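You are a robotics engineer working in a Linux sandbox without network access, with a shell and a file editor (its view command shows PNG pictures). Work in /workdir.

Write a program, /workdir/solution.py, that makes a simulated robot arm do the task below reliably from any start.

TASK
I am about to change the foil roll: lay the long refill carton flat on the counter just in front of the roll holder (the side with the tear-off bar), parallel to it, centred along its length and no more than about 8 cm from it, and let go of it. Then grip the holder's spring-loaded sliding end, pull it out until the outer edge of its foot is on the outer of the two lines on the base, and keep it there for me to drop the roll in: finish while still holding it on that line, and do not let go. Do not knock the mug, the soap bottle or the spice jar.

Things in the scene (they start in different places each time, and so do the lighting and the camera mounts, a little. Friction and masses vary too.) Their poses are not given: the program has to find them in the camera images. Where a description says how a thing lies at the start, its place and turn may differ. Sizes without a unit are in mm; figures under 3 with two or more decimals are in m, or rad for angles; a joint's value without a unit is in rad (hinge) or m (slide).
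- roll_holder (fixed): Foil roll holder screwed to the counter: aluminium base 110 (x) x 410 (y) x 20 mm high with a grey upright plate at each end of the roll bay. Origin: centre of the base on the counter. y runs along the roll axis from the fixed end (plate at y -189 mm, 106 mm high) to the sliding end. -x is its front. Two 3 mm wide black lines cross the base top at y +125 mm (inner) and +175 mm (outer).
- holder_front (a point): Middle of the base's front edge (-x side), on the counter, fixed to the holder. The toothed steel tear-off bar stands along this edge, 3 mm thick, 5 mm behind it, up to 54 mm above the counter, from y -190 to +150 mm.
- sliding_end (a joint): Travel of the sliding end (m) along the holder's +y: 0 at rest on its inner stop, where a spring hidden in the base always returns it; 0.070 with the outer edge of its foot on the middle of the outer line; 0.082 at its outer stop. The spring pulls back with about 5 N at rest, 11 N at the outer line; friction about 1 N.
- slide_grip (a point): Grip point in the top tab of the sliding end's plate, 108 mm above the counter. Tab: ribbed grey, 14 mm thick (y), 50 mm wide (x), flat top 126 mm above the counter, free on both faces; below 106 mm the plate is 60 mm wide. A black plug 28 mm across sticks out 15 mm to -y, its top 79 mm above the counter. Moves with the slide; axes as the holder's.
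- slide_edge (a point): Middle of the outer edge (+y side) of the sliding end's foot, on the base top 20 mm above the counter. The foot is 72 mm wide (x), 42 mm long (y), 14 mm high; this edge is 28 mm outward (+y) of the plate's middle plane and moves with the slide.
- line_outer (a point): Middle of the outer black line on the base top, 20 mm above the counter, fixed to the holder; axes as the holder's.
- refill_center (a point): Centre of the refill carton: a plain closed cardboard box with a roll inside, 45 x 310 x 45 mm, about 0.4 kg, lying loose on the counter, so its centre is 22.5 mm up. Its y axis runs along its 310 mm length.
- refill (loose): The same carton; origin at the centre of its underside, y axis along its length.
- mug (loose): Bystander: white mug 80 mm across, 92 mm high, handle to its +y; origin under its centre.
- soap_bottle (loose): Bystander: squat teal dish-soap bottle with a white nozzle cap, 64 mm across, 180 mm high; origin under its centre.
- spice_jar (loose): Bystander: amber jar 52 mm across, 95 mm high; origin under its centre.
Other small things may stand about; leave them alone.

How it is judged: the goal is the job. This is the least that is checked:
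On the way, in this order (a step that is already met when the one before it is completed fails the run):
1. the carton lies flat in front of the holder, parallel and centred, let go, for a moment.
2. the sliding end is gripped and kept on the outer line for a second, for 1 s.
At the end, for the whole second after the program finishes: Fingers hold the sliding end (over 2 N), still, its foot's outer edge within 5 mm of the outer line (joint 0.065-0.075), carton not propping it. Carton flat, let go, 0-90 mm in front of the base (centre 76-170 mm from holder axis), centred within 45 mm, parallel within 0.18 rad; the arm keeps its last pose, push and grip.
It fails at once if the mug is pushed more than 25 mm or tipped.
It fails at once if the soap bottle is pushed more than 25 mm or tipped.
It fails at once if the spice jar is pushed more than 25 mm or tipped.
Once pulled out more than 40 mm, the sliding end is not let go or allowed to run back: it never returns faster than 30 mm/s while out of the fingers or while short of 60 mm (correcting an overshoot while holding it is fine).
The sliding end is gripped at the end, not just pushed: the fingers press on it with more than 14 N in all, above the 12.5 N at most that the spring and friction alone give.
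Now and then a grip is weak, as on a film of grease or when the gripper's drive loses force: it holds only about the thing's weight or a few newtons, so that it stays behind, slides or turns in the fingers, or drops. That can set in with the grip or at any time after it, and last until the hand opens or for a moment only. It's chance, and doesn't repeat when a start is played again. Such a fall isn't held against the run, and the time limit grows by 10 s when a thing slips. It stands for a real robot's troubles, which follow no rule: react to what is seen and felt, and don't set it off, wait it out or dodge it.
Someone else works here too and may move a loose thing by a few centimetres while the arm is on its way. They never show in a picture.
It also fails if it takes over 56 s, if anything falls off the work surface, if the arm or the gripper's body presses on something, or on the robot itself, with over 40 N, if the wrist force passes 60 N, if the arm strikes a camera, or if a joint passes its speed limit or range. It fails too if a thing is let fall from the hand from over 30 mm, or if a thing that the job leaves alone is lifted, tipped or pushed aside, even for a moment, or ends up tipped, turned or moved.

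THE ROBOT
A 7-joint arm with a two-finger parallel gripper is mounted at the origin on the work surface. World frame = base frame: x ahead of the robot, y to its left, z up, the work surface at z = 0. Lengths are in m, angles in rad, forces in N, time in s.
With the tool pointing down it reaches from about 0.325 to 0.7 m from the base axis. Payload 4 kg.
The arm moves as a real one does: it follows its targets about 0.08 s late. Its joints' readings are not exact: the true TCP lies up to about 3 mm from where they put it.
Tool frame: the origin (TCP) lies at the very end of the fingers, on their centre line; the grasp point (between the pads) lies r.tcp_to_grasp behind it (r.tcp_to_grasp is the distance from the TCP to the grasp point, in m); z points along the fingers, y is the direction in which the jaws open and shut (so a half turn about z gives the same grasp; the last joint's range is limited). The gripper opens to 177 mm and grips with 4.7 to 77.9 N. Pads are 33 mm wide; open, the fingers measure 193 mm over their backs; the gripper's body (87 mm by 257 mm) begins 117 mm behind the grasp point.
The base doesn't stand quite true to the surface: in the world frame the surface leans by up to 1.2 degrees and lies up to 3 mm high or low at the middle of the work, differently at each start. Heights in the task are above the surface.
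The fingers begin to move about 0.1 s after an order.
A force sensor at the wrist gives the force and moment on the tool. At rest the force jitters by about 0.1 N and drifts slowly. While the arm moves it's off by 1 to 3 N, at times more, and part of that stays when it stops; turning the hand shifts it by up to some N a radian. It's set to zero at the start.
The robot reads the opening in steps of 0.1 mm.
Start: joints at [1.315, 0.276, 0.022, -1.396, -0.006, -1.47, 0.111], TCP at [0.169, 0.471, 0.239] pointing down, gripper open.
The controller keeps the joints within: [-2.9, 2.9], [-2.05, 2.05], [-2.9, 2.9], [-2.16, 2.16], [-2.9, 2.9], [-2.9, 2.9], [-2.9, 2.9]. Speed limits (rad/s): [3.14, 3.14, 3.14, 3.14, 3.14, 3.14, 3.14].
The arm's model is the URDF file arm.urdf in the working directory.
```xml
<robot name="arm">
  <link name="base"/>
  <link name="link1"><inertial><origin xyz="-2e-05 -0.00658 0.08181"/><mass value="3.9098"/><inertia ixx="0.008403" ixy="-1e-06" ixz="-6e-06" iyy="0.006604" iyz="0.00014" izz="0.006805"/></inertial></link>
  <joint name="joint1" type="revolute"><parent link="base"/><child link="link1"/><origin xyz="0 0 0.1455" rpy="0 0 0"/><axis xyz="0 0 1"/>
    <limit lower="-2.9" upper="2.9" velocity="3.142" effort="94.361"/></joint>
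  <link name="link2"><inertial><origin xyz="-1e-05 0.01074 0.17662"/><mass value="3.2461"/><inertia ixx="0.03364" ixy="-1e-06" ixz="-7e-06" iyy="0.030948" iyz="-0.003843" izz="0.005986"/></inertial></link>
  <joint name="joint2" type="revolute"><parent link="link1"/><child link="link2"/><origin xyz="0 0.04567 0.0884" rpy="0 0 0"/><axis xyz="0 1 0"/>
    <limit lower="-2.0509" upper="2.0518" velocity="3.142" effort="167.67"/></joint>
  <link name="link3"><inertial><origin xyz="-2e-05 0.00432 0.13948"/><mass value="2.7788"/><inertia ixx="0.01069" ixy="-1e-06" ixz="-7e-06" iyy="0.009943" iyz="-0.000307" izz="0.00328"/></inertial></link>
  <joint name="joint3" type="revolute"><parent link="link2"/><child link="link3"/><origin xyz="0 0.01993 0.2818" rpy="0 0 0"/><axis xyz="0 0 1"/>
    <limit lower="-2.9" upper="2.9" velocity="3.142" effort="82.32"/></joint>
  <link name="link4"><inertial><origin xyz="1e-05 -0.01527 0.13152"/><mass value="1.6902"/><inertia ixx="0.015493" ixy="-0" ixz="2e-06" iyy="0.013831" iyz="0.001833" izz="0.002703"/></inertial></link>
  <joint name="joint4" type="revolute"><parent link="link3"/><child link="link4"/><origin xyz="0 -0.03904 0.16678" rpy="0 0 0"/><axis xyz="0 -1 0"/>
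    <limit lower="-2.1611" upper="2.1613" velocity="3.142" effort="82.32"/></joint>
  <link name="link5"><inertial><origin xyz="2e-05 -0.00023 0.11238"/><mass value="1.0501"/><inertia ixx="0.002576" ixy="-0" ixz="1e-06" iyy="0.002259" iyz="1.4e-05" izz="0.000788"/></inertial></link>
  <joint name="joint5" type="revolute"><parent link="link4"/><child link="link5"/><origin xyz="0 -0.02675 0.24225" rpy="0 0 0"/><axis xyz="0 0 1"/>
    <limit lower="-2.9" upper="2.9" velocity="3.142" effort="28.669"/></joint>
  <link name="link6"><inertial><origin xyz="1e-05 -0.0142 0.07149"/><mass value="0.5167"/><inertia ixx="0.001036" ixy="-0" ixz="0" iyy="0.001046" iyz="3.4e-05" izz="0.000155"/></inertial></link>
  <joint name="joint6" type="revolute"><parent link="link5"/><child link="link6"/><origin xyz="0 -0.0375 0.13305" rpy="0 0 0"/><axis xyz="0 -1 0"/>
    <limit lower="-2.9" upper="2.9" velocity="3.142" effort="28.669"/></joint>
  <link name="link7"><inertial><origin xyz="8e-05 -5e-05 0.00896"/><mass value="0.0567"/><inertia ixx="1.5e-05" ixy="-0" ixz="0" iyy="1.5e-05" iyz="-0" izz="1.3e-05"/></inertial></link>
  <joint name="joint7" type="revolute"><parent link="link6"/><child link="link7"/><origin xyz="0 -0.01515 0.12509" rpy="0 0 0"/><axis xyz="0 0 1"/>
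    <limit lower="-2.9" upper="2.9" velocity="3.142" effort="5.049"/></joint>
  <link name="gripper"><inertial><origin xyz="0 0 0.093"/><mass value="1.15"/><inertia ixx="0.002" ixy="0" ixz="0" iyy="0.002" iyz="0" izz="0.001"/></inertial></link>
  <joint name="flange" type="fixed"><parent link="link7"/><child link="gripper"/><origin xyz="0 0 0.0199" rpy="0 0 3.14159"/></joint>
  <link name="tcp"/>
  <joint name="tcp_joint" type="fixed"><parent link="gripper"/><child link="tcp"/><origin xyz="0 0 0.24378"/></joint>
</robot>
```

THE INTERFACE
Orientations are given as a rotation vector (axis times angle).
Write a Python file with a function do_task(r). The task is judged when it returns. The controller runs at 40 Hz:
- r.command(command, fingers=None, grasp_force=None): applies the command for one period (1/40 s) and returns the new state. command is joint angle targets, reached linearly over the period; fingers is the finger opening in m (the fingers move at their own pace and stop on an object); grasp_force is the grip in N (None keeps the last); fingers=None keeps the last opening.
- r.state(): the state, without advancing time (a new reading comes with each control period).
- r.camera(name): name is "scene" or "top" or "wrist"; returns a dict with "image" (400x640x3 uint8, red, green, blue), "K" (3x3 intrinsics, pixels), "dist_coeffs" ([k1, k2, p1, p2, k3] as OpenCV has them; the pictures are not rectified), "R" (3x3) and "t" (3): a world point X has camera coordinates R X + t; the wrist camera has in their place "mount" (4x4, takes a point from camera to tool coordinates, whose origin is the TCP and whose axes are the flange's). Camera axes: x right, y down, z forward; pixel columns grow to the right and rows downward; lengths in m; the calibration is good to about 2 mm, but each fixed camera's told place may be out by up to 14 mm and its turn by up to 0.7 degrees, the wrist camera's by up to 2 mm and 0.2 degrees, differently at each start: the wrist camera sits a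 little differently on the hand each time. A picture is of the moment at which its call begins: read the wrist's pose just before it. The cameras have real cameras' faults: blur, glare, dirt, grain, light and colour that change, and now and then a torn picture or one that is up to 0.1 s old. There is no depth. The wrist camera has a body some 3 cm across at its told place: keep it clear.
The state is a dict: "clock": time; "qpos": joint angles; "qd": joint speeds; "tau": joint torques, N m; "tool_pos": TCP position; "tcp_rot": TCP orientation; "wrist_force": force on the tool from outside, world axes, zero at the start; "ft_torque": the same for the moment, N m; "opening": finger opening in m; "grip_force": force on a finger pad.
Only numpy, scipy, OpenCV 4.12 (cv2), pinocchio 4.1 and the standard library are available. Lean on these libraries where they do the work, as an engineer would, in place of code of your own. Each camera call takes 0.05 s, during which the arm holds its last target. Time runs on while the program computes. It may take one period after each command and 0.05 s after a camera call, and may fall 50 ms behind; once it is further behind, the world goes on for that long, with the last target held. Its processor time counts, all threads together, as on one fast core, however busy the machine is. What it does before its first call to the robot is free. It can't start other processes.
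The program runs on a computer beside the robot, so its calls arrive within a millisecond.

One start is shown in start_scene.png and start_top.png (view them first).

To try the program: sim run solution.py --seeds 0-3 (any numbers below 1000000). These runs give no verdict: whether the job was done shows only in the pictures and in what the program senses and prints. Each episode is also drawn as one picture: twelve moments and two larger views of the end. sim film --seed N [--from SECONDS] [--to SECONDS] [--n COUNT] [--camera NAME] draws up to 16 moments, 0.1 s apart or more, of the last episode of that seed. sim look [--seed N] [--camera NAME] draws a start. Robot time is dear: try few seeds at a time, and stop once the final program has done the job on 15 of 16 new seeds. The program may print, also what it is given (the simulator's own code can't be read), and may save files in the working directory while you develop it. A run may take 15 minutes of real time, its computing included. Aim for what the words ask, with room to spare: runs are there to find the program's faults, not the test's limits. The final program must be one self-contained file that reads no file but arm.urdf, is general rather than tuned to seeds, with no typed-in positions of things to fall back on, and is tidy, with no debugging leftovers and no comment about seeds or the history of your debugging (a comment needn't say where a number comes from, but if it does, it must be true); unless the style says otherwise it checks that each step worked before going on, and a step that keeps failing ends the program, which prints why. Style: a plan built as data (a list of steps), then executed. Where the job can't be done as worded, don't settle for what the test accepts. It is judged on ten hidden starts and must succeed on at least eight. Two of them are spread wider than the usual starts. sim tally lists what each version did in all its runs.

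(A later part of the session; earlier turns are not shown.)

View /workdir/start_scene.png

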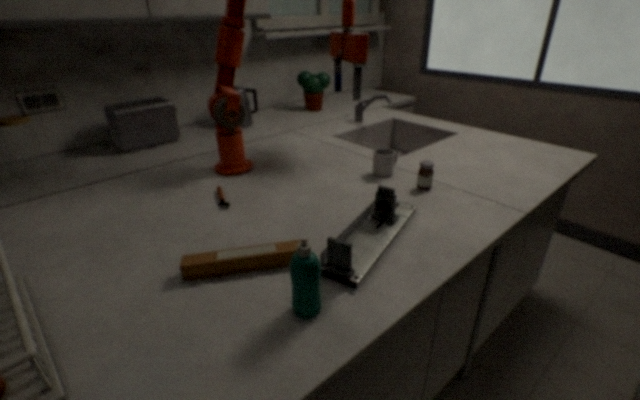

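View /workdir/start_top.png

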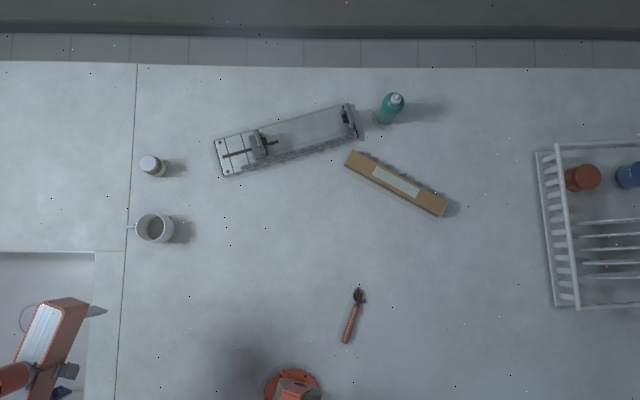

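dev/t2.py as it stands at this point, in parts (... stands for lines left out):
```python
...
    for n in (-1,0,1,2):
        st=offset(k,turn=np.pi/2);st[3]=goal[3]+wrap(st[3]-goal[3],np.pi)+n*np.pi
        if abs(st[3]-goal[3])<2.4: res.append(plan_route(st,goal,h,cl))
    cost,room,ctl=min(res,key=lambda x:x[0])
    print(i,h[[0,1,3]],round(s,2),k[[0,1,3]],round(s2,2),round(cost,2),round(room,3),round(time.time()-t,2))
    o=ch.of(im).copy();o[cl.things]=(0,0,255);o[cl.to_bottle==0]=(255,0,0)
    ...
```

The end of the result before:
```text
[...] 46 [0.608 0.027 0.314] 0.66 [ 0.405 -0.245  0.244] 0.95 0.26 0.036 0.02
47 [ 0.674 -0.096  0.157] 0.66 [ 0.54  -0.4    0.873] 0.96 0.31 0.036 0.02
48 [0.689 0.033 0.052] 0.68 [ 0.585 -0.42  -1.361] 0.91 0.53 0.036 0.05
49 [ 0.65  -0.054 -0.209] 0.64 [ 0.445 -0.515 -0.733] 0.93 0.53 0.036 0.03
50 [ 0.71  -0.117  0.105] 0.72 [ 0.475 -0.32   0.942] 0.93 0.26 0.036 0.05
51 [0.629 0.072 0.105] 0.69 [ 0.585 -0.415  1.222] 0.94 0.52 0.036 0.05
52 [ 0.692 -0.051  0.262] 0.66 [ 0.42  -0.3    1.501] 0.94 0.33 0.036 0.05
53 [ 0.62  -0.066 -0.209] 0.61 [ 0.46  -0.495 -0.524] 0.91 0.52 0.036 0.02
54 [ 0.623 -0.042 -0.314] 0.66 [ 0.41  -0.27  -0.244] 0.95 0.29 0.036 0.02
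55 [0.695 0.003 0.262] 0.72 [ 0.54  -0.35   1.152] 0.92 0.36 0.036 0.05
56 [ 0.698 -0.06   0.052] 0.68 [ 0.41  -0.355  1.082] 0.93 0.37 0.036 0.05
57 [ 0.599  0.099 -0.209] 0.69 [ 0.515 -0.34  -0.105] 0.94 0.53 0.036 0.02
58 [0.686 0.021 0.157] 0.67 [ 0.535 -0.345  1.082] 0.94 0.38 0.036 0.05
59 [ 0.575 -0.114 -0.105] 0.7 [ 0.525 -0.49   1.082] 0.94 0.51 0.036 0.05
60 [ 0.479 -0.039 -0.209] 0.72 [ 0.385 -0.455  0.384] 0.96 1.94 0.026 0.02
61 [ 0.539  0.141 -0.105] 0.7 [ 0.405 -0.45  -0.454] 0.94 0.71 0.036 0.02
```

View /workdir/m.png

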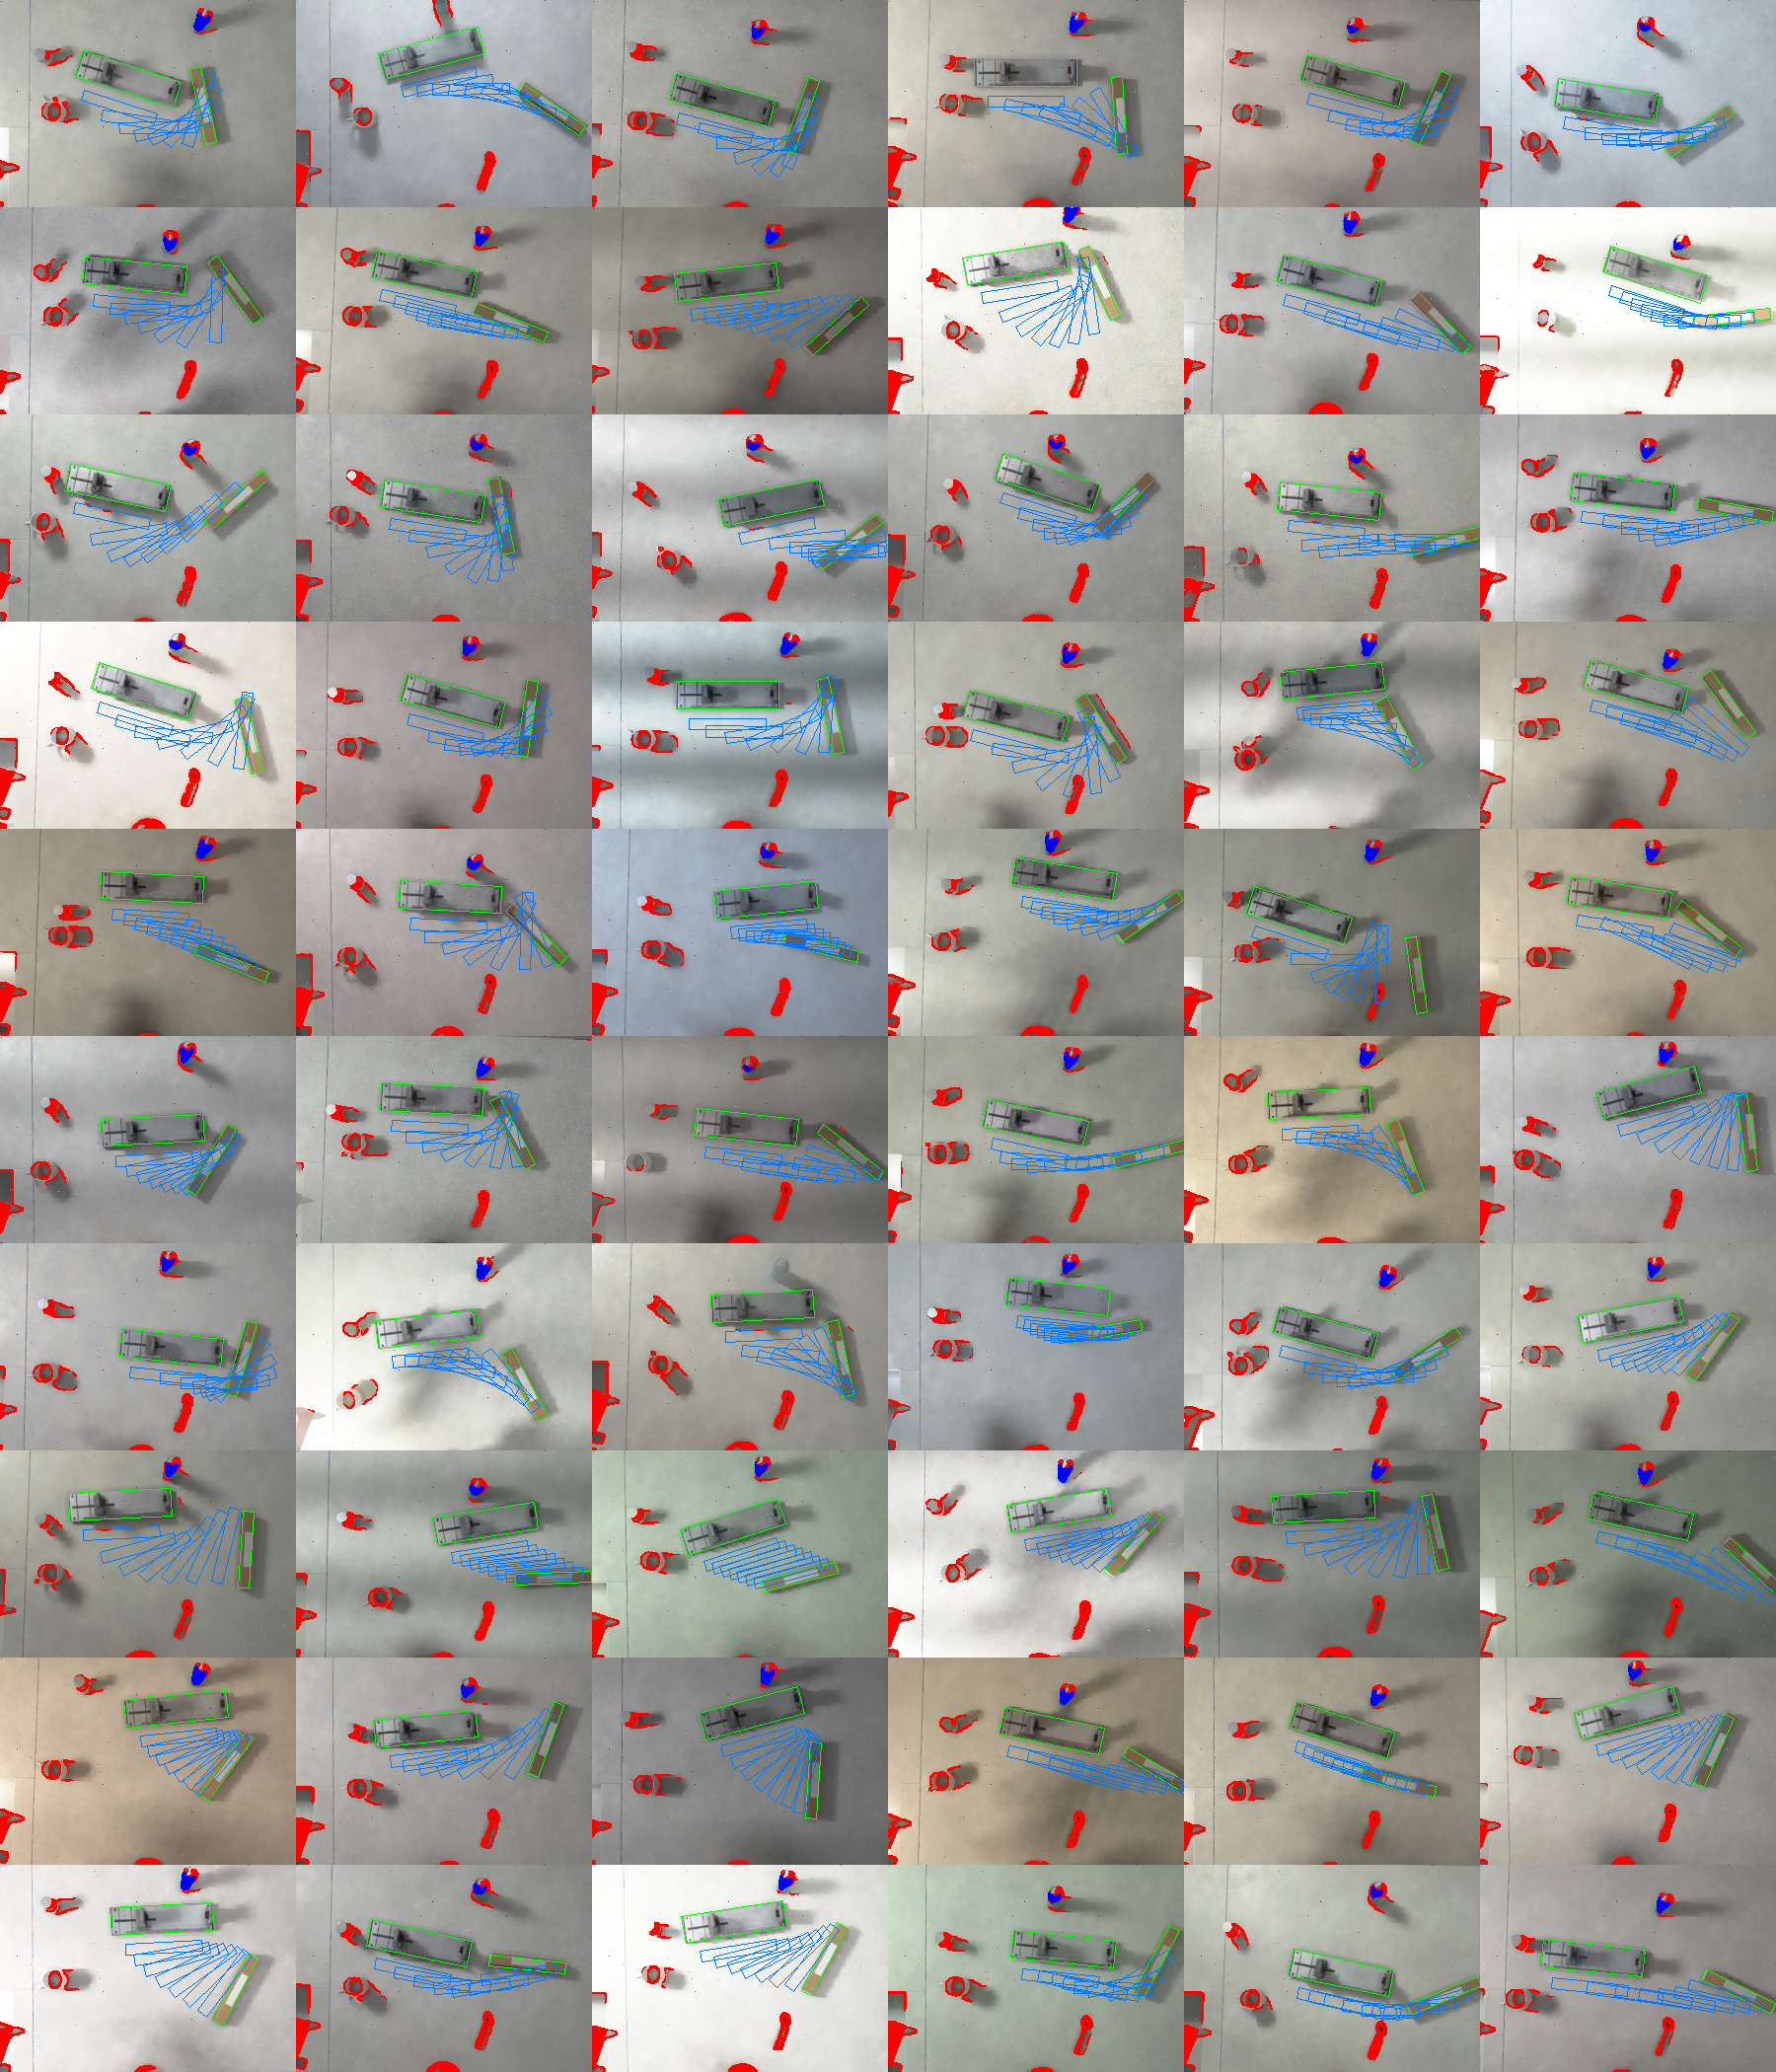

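```bash
cd /workdir; python3 - <<'E'
s=open('solution.py').read()
s=s.replace("SLOT_HALF_WIDTH, SLOT_ENDS = 0.0045,","SLOT_HALF_WIDTH, SLOT_ENDS = 0.005,").replace("BOTTLE_RADIUS = 0.032\n","").replace("# Carton and bystanders","# Carton")
s=s.replace("""CARTON_GRIP, TAB_GRIP""","""OVERPASS_HEIGHT = 0.145         # over the holder, when there is no way round
CARTON_GRIP, TAB_GRIP""")
a=s.index("def fit_pose(");b=s.index("# ---------------------------------------------------------------- the holder in")
s=s[:a]+'''def fit_pose(view, channel, edges, guess, spread, contrast, reaches):
    """Pose that lays the model's edges on the picture's, and the share of edges that agree with it.

    The guess is trusted to within its spread. The share is that of the worse of the two edge directions.
    """
    change, spread = np.zeros(6), np.array(spread)
    for reach in reaches:
        pixels, normals, seen, found = find_edges(view, channel, guess + change * spread, edges, reach, contrast)
        if found.sum() < 20:
            return guess, 0.0

        def misfit(change):
            model = view.project(to_world(guess + change * spread, edges[:, :3]))
            return ((model - pixels) * normals).sum(1)

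        def residuals(change):
            errors = misfit(change)[found]
            return np.r_[errors / (1 + (errors / 0.7) ** 2) ** 0.25, change]

        change = least_squares(residuals, change, max_nfev=12, ftol=1e-4).x
    agree = found & (np.abs(misfit(change)) < 0.6 * reaches[-1])
    lengthwise = np.abs(edges[:, 3]) > 0.7
    shares = [agree[group].mean() for group in (seen & lengthwise, seen & ~lengthwise) if group.sum() > 5]
    return guess + change * spread, min(shares)


'''+s[b:]
s=s.replace("guess, np.array(spread), 0.04, reaches)","guess, spread, 0.04, reaches)").replace("def fit_carton(view, guess, spread):","def fit_carton(view, guess, spread, reaches):").replace("guess, np.array(spread), 0.05, (9, 4, 2))","guess, spread, 0.05, reaches)")
a=s.index("def bezier(");b=s.index("# ---------------------------------------------------------------- the arm")
s=s[:a]+'''def bezier(controls, s):
    s = np.asarray(s)[..., None]
    return np.concatenate([(1 - s) ** 3, 3 * s * (1 - s) ** 2, 3 * s * s * (1 - s), s ** 3], -1) @ controls


class Route(NamedTuple):
    cost: float
    clear: bool                 # the carton can follow it just above the counter
    controls: np.ndarray        # the hand poses of a Bezier curve


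def plan_route(start, goal, holder, clutter):
    """A short, roomy curve between two poses of the hand holding the carton (cross-entropy search)."""

    def rooms(poses):
        xy, yaw = poses[..., None, :2], poses[..., 3]
        along = np.stack([np.cos(yaw), np.sin(yaw)], -1)[..., None, :]
        spine = xy + along * np.linspace(-1, 1, 11)[:, None] * (CARTON_HALF[1] - 0.01)
        body = xy + along[..., ::-1] * [-1, 1] * np.linspace(-1, 1, 3)[:, None] * (BODY_HALF_LENGTH - 0.02)
        radius = CARTON_HALF[0] + 0.004
        return np.stack([holder_distance(holder, spine).min(-1) - radius,
                         clutter.lookup(clutter.to_things, spine).min(-1) - radius,
                         clutter.lookup(clutter.to_bottle, body).min(-1) - BODY_HALF_WIDTH,
                         np.linalg.norm(poses[..., :2], axis=-1) - NEAREST_REACH], -1)

    wanted = np.array([0.035, 0.06, 0.05, 0.05])
    at_ends = np.minimum(rooms(np.array([start, goal])).min(0), wanted)
    random = np.random.default_rng(0)
    mean, scatter = np.zeros((2, 3)), np.tile([0.14, 0.14, 0.7], (2, 1))
    best = mean
    for _ in range(6):
        bends = np.concatenate([[best], mean + scatter * random.standard_normal((119, 2, 3))])
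        controls = np.tile(np.linspace(start, goal, 4), (len(bends), 1, 1))
        controls[:, 1:3, [0, 1, 3]] += bends
        poses = bezier(controls, np.linspace(0, 1, 28))
        room = rooms(poses)
        length = np.linalg.norm(np.diff(poses[..., [0, 1, 3]] * [1, 1, 0.15], axis=1), axis=-1).sum(-1)
        crowding = (np.maximum(1 - room / wanted, 0) ** 2).mean(1) @ [4, 2, 4, 2]
        squeeze = (np.maximum(at_ends - room.min(1), 0) ** 2) @ [3000, 1000, 1000, 1000]
        cost = length + crowding + squeeze
        order = np.argsort(cost)
        best, mean, scatter = bends[order[0]], bends[order[:12]].mean(0), 1.2 * bends[order[:12]].std(0)
    clear = (room[order[0], :, :2].min(0) > np.minimum(at_ends[:2] - 0.005, [0.010, 0.020])).all()
    return Route(cost[order[0]], clear, controls[order[0]])


'''+s[b:]
s=s.replace("WIDE_OPEN = 0.177\n","NEAREST_REACH, FARTHEST_VIEWPOINT = 0.325, 0.68\nWIDE_OPEN = 0.177\n")
a=s.index("    def follow(");b=s.index("    def set_fingers(")
s=s[:a]+'''    def follow(self, path, speed, stop=None, braking=0.0):
        """Moves along path(0..1) at a mean speed; returns False if stop() cut the motion short."""
        knots = np.linspace(0, 1, 31)
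        poses = np.array([path(s) for s in knots])
        joints = [self.q]
        for pose in poses[1:]:
            joints.append(self.kinematics.solve(pose, joints[-1]))
        joints = np.array(joints)
        length = np.linalg.norm(np.diff(poses[:, :3], axis=0), axis=1).sum()
        duration = max(length / speed, 2.0 * np.sqrt(length), np.abs(np.diff(poses[:, 3])).sum() / TURN_RATE,
                       1.875 * np.abs(np.gradient(joints, knots, axis=0)).max() / JOINT_SPEED, 0.2)
        elapsed, pace, stopped = 0.0, 1.0, False
        while elapsed < duration and pace > 0:
            elapsed += pace * DT
            s = smooth(elapsed / duration)
            self.q = np.array([np.interp(s, knots, joint) for joint in joints.T])
            self.step_to(path(s))
            stopped = stopped or bool(stop and stop())
            if stopped:
                pace -= DT / max(braking, DT)
        return not stopped

    def move(self, goal, speed=0.35, stop=None):
        start = self.pose
        return self.follow(lambda s: start + s * (goal - start), speed, stop)

    def contact(self, limit):
        """A test for a force that differs from the present one by more than the limit."""
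        before = self.force()
        return lambda: np.linalg.norm(self.force(2) - before) > limit

    def travel(self, goal):
        """Moves to a pose near the travel height, first rising straight up if the hand is low."""
        if self.pose[2] < TRAVEL_HEIGHT - 0.02:
            self.move(np.r_[self.pose[:2], TRAVEL_HEIGHT, self.pose[3:]])
        self.move(goal)

    def descend(self, goal, speed):
        """A move down that backs off and fails if the hand meets something."""
        if not self.move(goal, speed, self.contact(7.0)):
            self.step_to(np.r_[self.pose[:2], self.state["tool_pos"][2] + 0.002, self.pose[3:]])
            self.move(offset(self.pose, z=0.02))
            raise StepFailed("the fingers met something on the way down")

'''+s[b:]
s=s.replace("JOINT_SPEED = 2.0\n","JOINT_SPEED, TURN_RATE = 2.2, 1.2\n")
s=s.replace("def rectangle(",'''def smooth(u):
    """Minimum-jerk progress from 0 to 1."""
    u = min(u, 1.0)
    return u ** 3 * (10 - 15 * u + 6 * u * u)


def rectangle(''',1)
s+='''

# ---------------------------------------------------------------- the job

class Job:
    """What is known of the scene, and the steps. Each step checks its own result."""

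    def __init__(self, robot):
        self.arm = Arm(robot)
        self.home = self.arm.pose
        self.holder = self.carton = self.clutter = None
        self.place_turn = 0.0       # the hand's turn against the holder when it sets the carton down
        self.in_hand = np.zeros(3)  # the middle of the carton's underside, in the hand's frame
        self.looks = Counter()

    def viewpoint(self, name, pose):
        """The pose, within reach, and a little to the side each time the same look is repeated."""
        dx, dy = [(0, 0), (-0.02, 0.03), (0.01, -0.03)][self.looks[name] % 3]
        self.looks[name] += 1
        pose = offset(pose, dx, dy)
        pose[:2] *= min(1.0, FARTHEST_VIEWPOINT / np.linalg.norm(pose[:2]))
        return pose

    def on_counter(self, pose):
        """The pose dropped on the counter's plane, as the holder shows it."""
        x, y, _ = to_local(self.holder, pose[:3])
        return offset(self.holder, x, y, 0, pose[3] - self.holder[3])

    # -- finding things

    def survey(self):
        view = self.arm.look("top", settle=0)
        centre, half = (0.5, 0.0), np.array([0.44, 0.72])
        self.holder, score = search_holder(view, centre, half, np.radians(np.arange(-90, 90, 3)), 0.003)
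        require(score > 0.35, "the top camera does not show the holder")
        self.carton, score = search_carton(view, centre, half, np.radians(np.arange(-90, 90, 4)), 0.005)
        require(score > 0.55, "the top camera does not show the carton")
        self.clutter = Clutter(view, Chart(view, centre, half, BASE_TOP, 0.004), self.holder, self.carton)

    def look_at_holder(self):
        self.arm.fingers = WIDE_OPEN
        self.arm.travel(self.viewpoint("holder", offset(self.holder, -0.04, 0.01, TRAVEL_HEIGHT)))
        return self.arm.look()

    def measure_holder(self):
        view = self.look_at_holder()
        yaws = self.holder[3] + np.radians(np.arange(-5, 5.1, 1))
        guess, _ = search_holder(view, self.holder, 0.29, yaws, 0.002)
        holder, agreement = fit_holder(view, guess, [0.02, 0.02, 0.008, 0.05, 0.02, 0.02], (4, 2.5, 2))
        require(agreement > 0.55, "the wrist camera does not show the holder's marks")
        self.clutter.shift = holder[:2] - self.holder[:2]
        self.carton[:2] += self.clutter.shift
        self.holder = holder
        self.carton = self.on_counter(self.carton)

    def locate_carton(self, view, half, yaws):
        guess, score = search_carton(view, self.carton, half, yaws, 0.004)
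        require(score > 0.5, "the wrist camera does not show the carton")
        guess[3] = self.carton[3] + wrap(guess[3] - self.carton[3], np.pi)
        self.carton = self.on_counter(guess)
        carton, agreement = fit_carton(view, self.carton, [0.02, 0.02, 0.0015, 0.1, 0, 0], (9, 4, 2.5))
        require(agreement > 0.45, "the carton's outline does not fit the picture")
        self.carton = carton

    # -- the carton

    def place_pose(self):
        """The hand's pose with the carton lying in its place."""
        place = offset(self.holder, x=-(BASE_HALF[0] + GAP + CARTON_HALF[0]), turn=self.place_turn)
        return offset(place, -self.in_hand[0], 0, TIP_HEIGHT)

    def grip_pose(self, height):
        return offset(self.carton, z=height, turn=np.pi / 2)

    def choose_grip(self):
        """Of the carton's two ways round and the hand's, takes the best route the wrist can follow."""
        self.in_hand, self.place_turn = np.zeros(3), np.pi / 2
        start, goal = self.grip_pose(TIP_HEIGHT), self.place_pose()
        least = wrap(start[3] - goal[3], np.pi)
        options = []
        for swing in (least, least - np.copysign(np.pi, least)):
            if abs(swing) < 2.1:
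                start[3] = goal[3] + swing
                options.append((plan_route(start, goal, self.holder, self.clutter).cost, swing))
        swing = min(options)[1]
        bearing = np.arctan2(start[1], start[0])
        self.place_turn = min((-np.pi / 2, np.pi / 2), key=lambda t: abs(self.holder[3] + t + swing - bearing))
        self.carton[3] = self.holder[3] + self.place_turn + swing - np.pi / 2

    def free_opening(self, hand):
        """The widest opening, within reason, that keeps the fingers off the holder."""
        for opening in np.arange(0.085, 0.053, -0.002):
            backs = [[x, side * (opening / 2 + FINGER_THICKNESS), 0]
                     for x in np.linspace(-0.5, 0.5, 5) * FINGER_WIDTH for side in (-1, 1)]
            spare = (opening - CARTON_SIDE) / 2
            if holder_distance(self.holder, to_world(hand, backs)[:, :2]).min() > 0.8 * spare:
                break
        return opening

    def find_carton(self):
        self.choose_grip()
        self.arm.fingers = 0.085
        self.arm.travel(self.viewpoint("carton", offset(self.grip_pose(TRAVEL_HEIGHT), x=-0.015)))
        self.locate_carton(self.arm.look(), 0.30, np.radians(np.arange(-90, 90, 3)))

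    def grip_carton(self):
        arm = self.arm
        arm.fingers = self.free_opening(self.grip_pose(0))
        if np.linalg.norm(arm.pose[:2] - self.carton[:2]) > 0.04:
            arm.move(self.grip_pose(TRAVEL_HEIGHT - 0.02))
        arm.descend(self.grip_pose(0.075), 0.2)
        carton, agreement = fit_carton(arm.look(), self.carton, [0.01, 0.01, 0.001, 0.05, 0, 0], (12, 5, 3))
        require(agreement > 0.45, "the carton is no longer where it was seen")
        self.carton = carton
        arm.move(self.grip_pose(0.060))
        arm.descend(self.grip_pose(TIP_HEIGHT), 0.05)
        self.unloaded = arm.force(6)
        arm.set_fingers(0.0, CARTON_GRIP)
        require(abs(arm.opening - CARTON_SIDE) < 0.005, "the fingers did not close on the carton")
        self.in_hand = np.array([0, 0, -TIP_HEIGHT])

    def check_carton_in_hand(self):
        arm = self.arm
        view = arm.look(settle=0.2)
        require(abs(arm.opening - CARTON_SIDE) < 0.005, "the carton has left the fingers")
        expected = offset(arm.pose, *self.in_hand, turn=-np.pi / 2)
        carton, agreement = fit_carton(view, expected, [0.01, 0.01, 0.02, 0.02, 0, 0], (14, 6, 4))
        seen = to_local(arm.pose, carton[:3])
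        require(agreement > 0.45 and abs(seen[2] + TIP_HEIGHT) < 0.009, "the carton has slipped in the fingers")
        self.in_hand[0] = seen[0]

    def lift_carton(self):
        self.arm.move(offset(self.arm.pose, z=CARRY_HEIGHT), 0.05)
        self.check_carton_in_hand()

    def carry_carton(self):
        arm = self.arm
        for _ in range(4):
            goal = offset(self.place_pose(), z=CARRY_HEIGHT)
            route = plan_route(arm.pose, goal, self.holder, self.clutter)
            if not route.clear:
                route.controls[:, 2] = self.holder[2] + TIP_HEIGHT + OVERPASS_HEIGHT
                arm.move(route.controls[0], 0.15)
            opening, load = arm.opening, arm.force(6)

            def disturbed():
                return (abs(arm.opening - opening) > 0.002 or arm.force(8)[2] - load[2] > 2.5
                        or np.linalg.norm(arm.force(2) - load) > 8)

            arrived = arm.follow(lambda s: bezier(route.controls, s), 0.2, disturbed, braking=0.2)
            if arrived and not route.clear:
                arm.move(goal, 0.15)
            self.check_carton_in_hand()
            if arrived:
                return
        raise StepFailed("the carton keeps meeting something on the way")

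    def lower_until_supported(self):
        """Lowers the hand until the counter bears the carton or the fingertips are nearly down."""
        arm = self.arm
        load = arm.force(6)[2]
        while to_local(self.on_counter(arm.pose), arm.pose[:3])[2] > TIP_HEIGHT - 0.005:
            if arm.force(1)[2] - load > 6:
                return
            height = to_local(self.on_counter(arm.pose), arm.pose[:3])[2] - TIP_HEIGHT
            arm.step_to(offset(arm.pose, z=-DT * np.clip(3 * height - 0.005, 0.012, 0.04)))

    def set_down_carton(self):
        """Lowers the carton where it is, lets go and rises clear of it."""
        arm = self.arm
        if arm.opening > CARTON_SIDE - 0.01:
            self.lower_until_supported()
        self.carton = self.on_counter(offset(arm.pose, x=self.in_hand[0], turn=-np.pi / 2))
        arm.set_fingers(self.free_opening(arm.pose))
        require(arm.opening > CARTON_SIDE + 0.004, "the fingers did not open")
        arm.move(offset(arm.pose, z=TRAVEL_HEIGHT - arm.pose[2]), 0.25)

    def check_carton_placed(self):
        view = self.look_at_holder()
        self.locate_carton(view, 0.28, np.radians(np.arange(-90, 90, 3)))
        x, y, _ = to_local(self.holder, self.carton[:3])
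        gap, skew = -x - BASE_HALF[0] - CARTON_HALF[0], wrap(self.carton[3] - self.holder[3], np.pi)
        print(f"carton: {gap * 1e3:.0f} mm in front, {y * 1e3:.0f} mm off centre, {skew:.3f} rad off parallel")
        require(0.010 < gap < 0.072 and abs(y) < 0.025 and abs(skew) < 0.08, "the carton is not in its place")

    # -- the sliding end

    def tab_pose(self, travel=0.0, height=TAB_GRIP_HEIGHT):
        return offset(self.holder, 0, TAB_REST + travel, height - self.arm.robot.tcp_to_grasp)

    def grip_tab(self):
        arm = self.arm
        arm.fingers = 0.045
        arm.move(self.tab_pose(height=0.165))
        holder, agreement = fit_holder(arm.look(), self.holder, [0.01, 0.01, 0.002, 0.005, 0.003, 0.003], (6, 3, 2))
        require(agreement > 0.5, "the wrist camera does not show the holder's marks")
        self.holder = holder
        arm.descend(self.tab_pose(0.001), 0.06)
        self.unloaded = arm.force(6)
        arm.set_fingers(0.0, GENTLE_GRIP)
        arm.grip = TAB_GRIP
        arm.wait(0.3)
        require(abs(arm.opening - TAB_THICKNESS) < 0.003, "the fingers did not close on the tab")

    def pull_slide(self):
        arm = self.arm
        arm.look()
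        arm.move(self.tab_pose(TRAVEL), 0.035)
        arm.look()

    def hold_slide(self):
        self.arm.wait(1.5)


class Step(NamedTuple):
    name: str
    action: Callable
    tries: int
    resume: str                         # the step to go back to after a failure
    recover: Optional[Callable] = None  # what to do first


PLAN = [
    Step("survey", Job.survey, 3, "survey"),
    Step("measure holder", Job.measure_holder, 3, "measure holder"),
    Step("find carton", Job.find_carton, 4, "find carton"),
    Step("grip carton", Job.grip_carton, 4, "find carton"),
    Step("lift carton", Job.lift_carton, 4, "find carton", Job.set_down_carton),
    Step("carry carton", Job.carry_carton, 4, "find carton", Job.set_down_carton),
    Step("set down carton", Job.set_down_carton, 2, "set down carton"),
    Step("check carton", Job.check_carton_placed, 3, "find carton"),
    Step("grip tab", Job.grip_tab, 3, "grip tab"),
    Step("pull slide", Job.pull_slide, 3, "pull slide"),
    Step("hold slide", Job.hold_slide, 4, "pull slide"),
]


def do_task(r):
    job = Job(r)
    names = [step.name for step in PLAN]
    failures, index = Counter(), 0
    while index < len(PLAN):
        step = PLAN[index]
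        try:
            step.action(job)
            index += 1
        except StepFailed as reason:
            failures[step.name] += 1
            print(f"{r.state()['clock']:.1f} s: '{step.name}' failed: {reason}")
            try:
                if step.recover:
                    step.recover(job)
                require(failures[step.name] < step.tries, f"'{step.name}' failed {step.tries} times")
            except StepFailed as reason:
                print(f"Giving up: {reason}")
                return
            index = names.index(step.resume)
    print(f"Done after {r.state()['clock']:.1f} s: the sliding end is held on the outer line")
'''
open('solution.py','w').write(s)
E
cat > dev/tail.py <<'E'

# ======== development logging
import pickle as _pk, time as _tm
_LOG=dict(ticks=[],views=[],steps=[],fits=[]); _R=[None]
_do=do_task
_tick=Arm.tick
def _t(self):
    _tick(self); s=self.state
    _LOG['ticks'].append(np.r_[s['clock'],s['tool_pos'],self.pose[:4],s['wrist_force'],s['ft_torque'],s['opening'],s['grip_force'],self.fingers,self.grip,s['qpos']])
Arm.tick=_t
_vi=View.__init__
def _v(self,shots,state):
    _LOG['views'].append((shots,state)); _vi(self,shots,state)
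View.__init__=_v
_fp=fit_pose
def fit_pose(view,channel,edges,guess,spread,contrast,reaches):
    p,a=_fp(view,channel,edges,guess,spread,contrast,reaches)
    _LOG['fits'].append((len(_LOG['views'])-1,edges is HOLDER_EDGES,guess,p,a))
    if VERB: print('    fit','H' if edges is HOLDER_EDGES else 'C',np.round(p,4),'d',np.round((p-guess)[:4]*1e3,1),round(a,2))
    return p,a
def _wrap(st):
    def f(job):
        _LOG['steps'].append((st.name,_R[0].state()['clock']))
        if VERB: print(f"  [{_R[0].state()['clock']:.1f}] {st.name}")
        try: st.action(job)
        finally: _LOG['holder']=job.holder
    return st._replace(action=f)
PLAN[:]=[_wrap(s) for s in PLAN]
_pr=plan_route
def plan_route(*a):
    x=_pr(*a)
    if not x.clear: print('    route not clear',x.cost)
    return x
def do_task(r):
    np.set_printoptions(precision=4,suppress=True,linewidth=160)
    _R[0]=r
    try: _do(r)
    finally:
        _LOG['ticks']=np.array(_LOG['ticks']); _LOG['end']=r.state()
        _pk.dump(_LOG,open(f'dev/log_{TAG}.pkl','wb'))
E
cat > dev/run.sh <<'E'
#!/bin/bash
# usage: run.sh verbose seed...
v=$1; shift
for s in "$@"; do
 ( cat solution.py; echo "VERB=$v; TAG='$s$SUF'"; cat dev/tail.py $EXTRA ) > dev/r_$s.py
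 sim run dev/r_$s.py --seeds $s > dev/out_$s.txt 2>&1 &
 while [ $(jobs -r | wc -l) -ge 4 ]; do sleep 1; done
done; wait
for s in "$@"; do grep -v '^1 run' dev/out_$s.txt; done
E
chmod +x dev/run.sh
sed -i 's/cost,room,ctl=min(res,key=lambda x:x\[0\])/cost,room,ctl=min(res,key=lambda x:x[0]);room=int(room)/' dev/t2.py
python3 dev/t2.py | awk '{print $1,$(NF-2),$(NF-1),$NF}' | paste - - - - 
cat > dev/t3.py <<'E'
import sys;sys.path.insert(0,'.')
from solution import *
np.set_printoptions(precision=2,suppress=True,linewidth=150)
k=Kinematics();q=np.array([0.29,0.46,0.0,-1.3,0,-1.36,0.3])
for x in np.r_[np.arange(.45,.28,-.01),np.arange(.28,.45,.02)]:
    try:
        q=k.solve(np.array([x,0,0.008,-1.57,0,0]),q);print(round(x,2),q)
    except StepFailed as e: print(e)
E
python3 dev/t3.py
```

View /workdir/m.png

```text
1 0.52 1 0.08	2 0.48 1 0.07	3 0.8 1 0.08	4 0.55 1 0.07
5 0.47 1 0.07	6 0.65 1 0.07	7 0.56 1 0.08	8 0.43 1 0.03
9 0.45 1 0.04	10 0.48 1 0.08	11 0.53 1 0.04	12 0.37 1 0.04
14 0.77 1 0.08	15 0.73 1 0.07	16 0.49 1 0.03	17 0.44 1 0.08
18 0.63 1 0.04	19 0.52 1 0.04	20 0.57 1 0.08	21 0.51 1 0.07
22 0.54 1 0.08	23 1.11 1 0.08	24 0.36 1 0.08	25 0.59 1 0.04
26 0.38 1 0.04	27 0.69 1 0.07	28 0.23 1 0.03	29 0.38 1 0.07
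30 1.13 1 0.07	31 0.54 1 0.03	32 0.29 1 0.05	33 0.5 1 0.06
34 0.54 1 0.03	35 0.53 1 0.03	36 0.42 1 0.06	37 0.43 1 0.06
38 0.67 1 0.06	39 0.43 1 0.06	40 0.61 1 0.07	41 0.2 1 0.03
42 0.51 1 0.06	43 0.33 1 0.03	44 0.69 1 0.06	45 0.28 1 0.03
46 0.25 1 0.03	47 0.31 1 0.03	48 0.53 1 0.06	49 0.51 1 0.03
50 0.26 1 0.06	51 0.51 1 0.06	52 0.33 1 0.07	53 0.48 1 0.04
54 0.28 1 0.03	55 0.35 1 0.07	56 0.37 1 0.07	57 0.51 1 0.04
58 0.38 1 0.08	59 0.46 1 0.07	60 1.47 0 0.04	61 0.64 1 0.04
0.45 [ 0.12  0.39 -0.01 -1.92  0.   -0.83  1.69]
0.44 [ 0.12  0.37 -0.01 -1.95  0.   -0.82  1.69]
0.43 [ 0.13  0.35 -0.01 -1.98  0.   -0.81  1.69]
0.42 [ 0.13  0.33 -0.01 -2.    0.   -0.8   1.69]
0.41 [ 0.13  0.32 -0.01 -2.03  0.   -0.79  1.7 ]
0.4 [ 0.14  0.3  -0.01 -2.06  0.   -0.78  1.7 ]
0.39 [ 0.14  0.28 -0.01 -2.09  0.   -0.77  1.7 ]
0.38 [ 0.15  0.26 -0.01 -2.11  0.   -0.77  1.71]
0.37 [ 0.23  0.26 -0.1  -2.12  0.04 -0.76  1.67]
0.36 [ 0.35  0.27 -0.23 -2.12  0.09 -0.76  1.63]
0.35 [ 0.47  0.29 -0.37 -2.12  0.15 -0.75  1.57]
0.34 [ 0.59  0.32 -0.51 -2.12  0.22 -0.75  1.51]
0.33 [ 0.71  0.35 -0.65 -2.12  0.31 -0.76  1.44]
0.32 [ 0.82  0.4  -0.79 -2.12  0.4  -0.77  1.35]
0.31 [ 0.92  0.47 -0.93 -2.12  0.52 -0.8   1.23]
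0.3 [ 0.99  0.56 -1.07 -2.12  0.67 -0.85  1.09]
0.29 [ 1.04  0.7  -1.23 -2.12  0.85 -0.95  0.89]
0.28 [ 1.02  0.99 -1.46 -2.12  1.11 -1.2   0.59]
0.3 [ 0.99  0.98 -1.43 -2.07  1.09 -1.19  0.63]
0.32 [ 0.96  0.98 -1.39 -2.02  1.08 -1.18  0.66]
0.34 [ 0.93  0.97 -1.36 -1.97  1.06 -1.18  0.7 ]
0.36 [ 0.9   0.97 -1.33 -1.92  1.05 -1.18  0.73]
0.38 [ 0.87  0.96 -1.29 -1.87  1.03 -1.17  0.77]
0.4 [ 0.84  0.96 -1.26 -1.82  1.01 -1.18  0.8 ]
0.42 [ 0.81  0.96 -1.23 -1.77  0.99 -1.18  0.84]
0.44 [ 0.78  0.97 -1.2  -1.72  0.98 -1.18  0.87]
```

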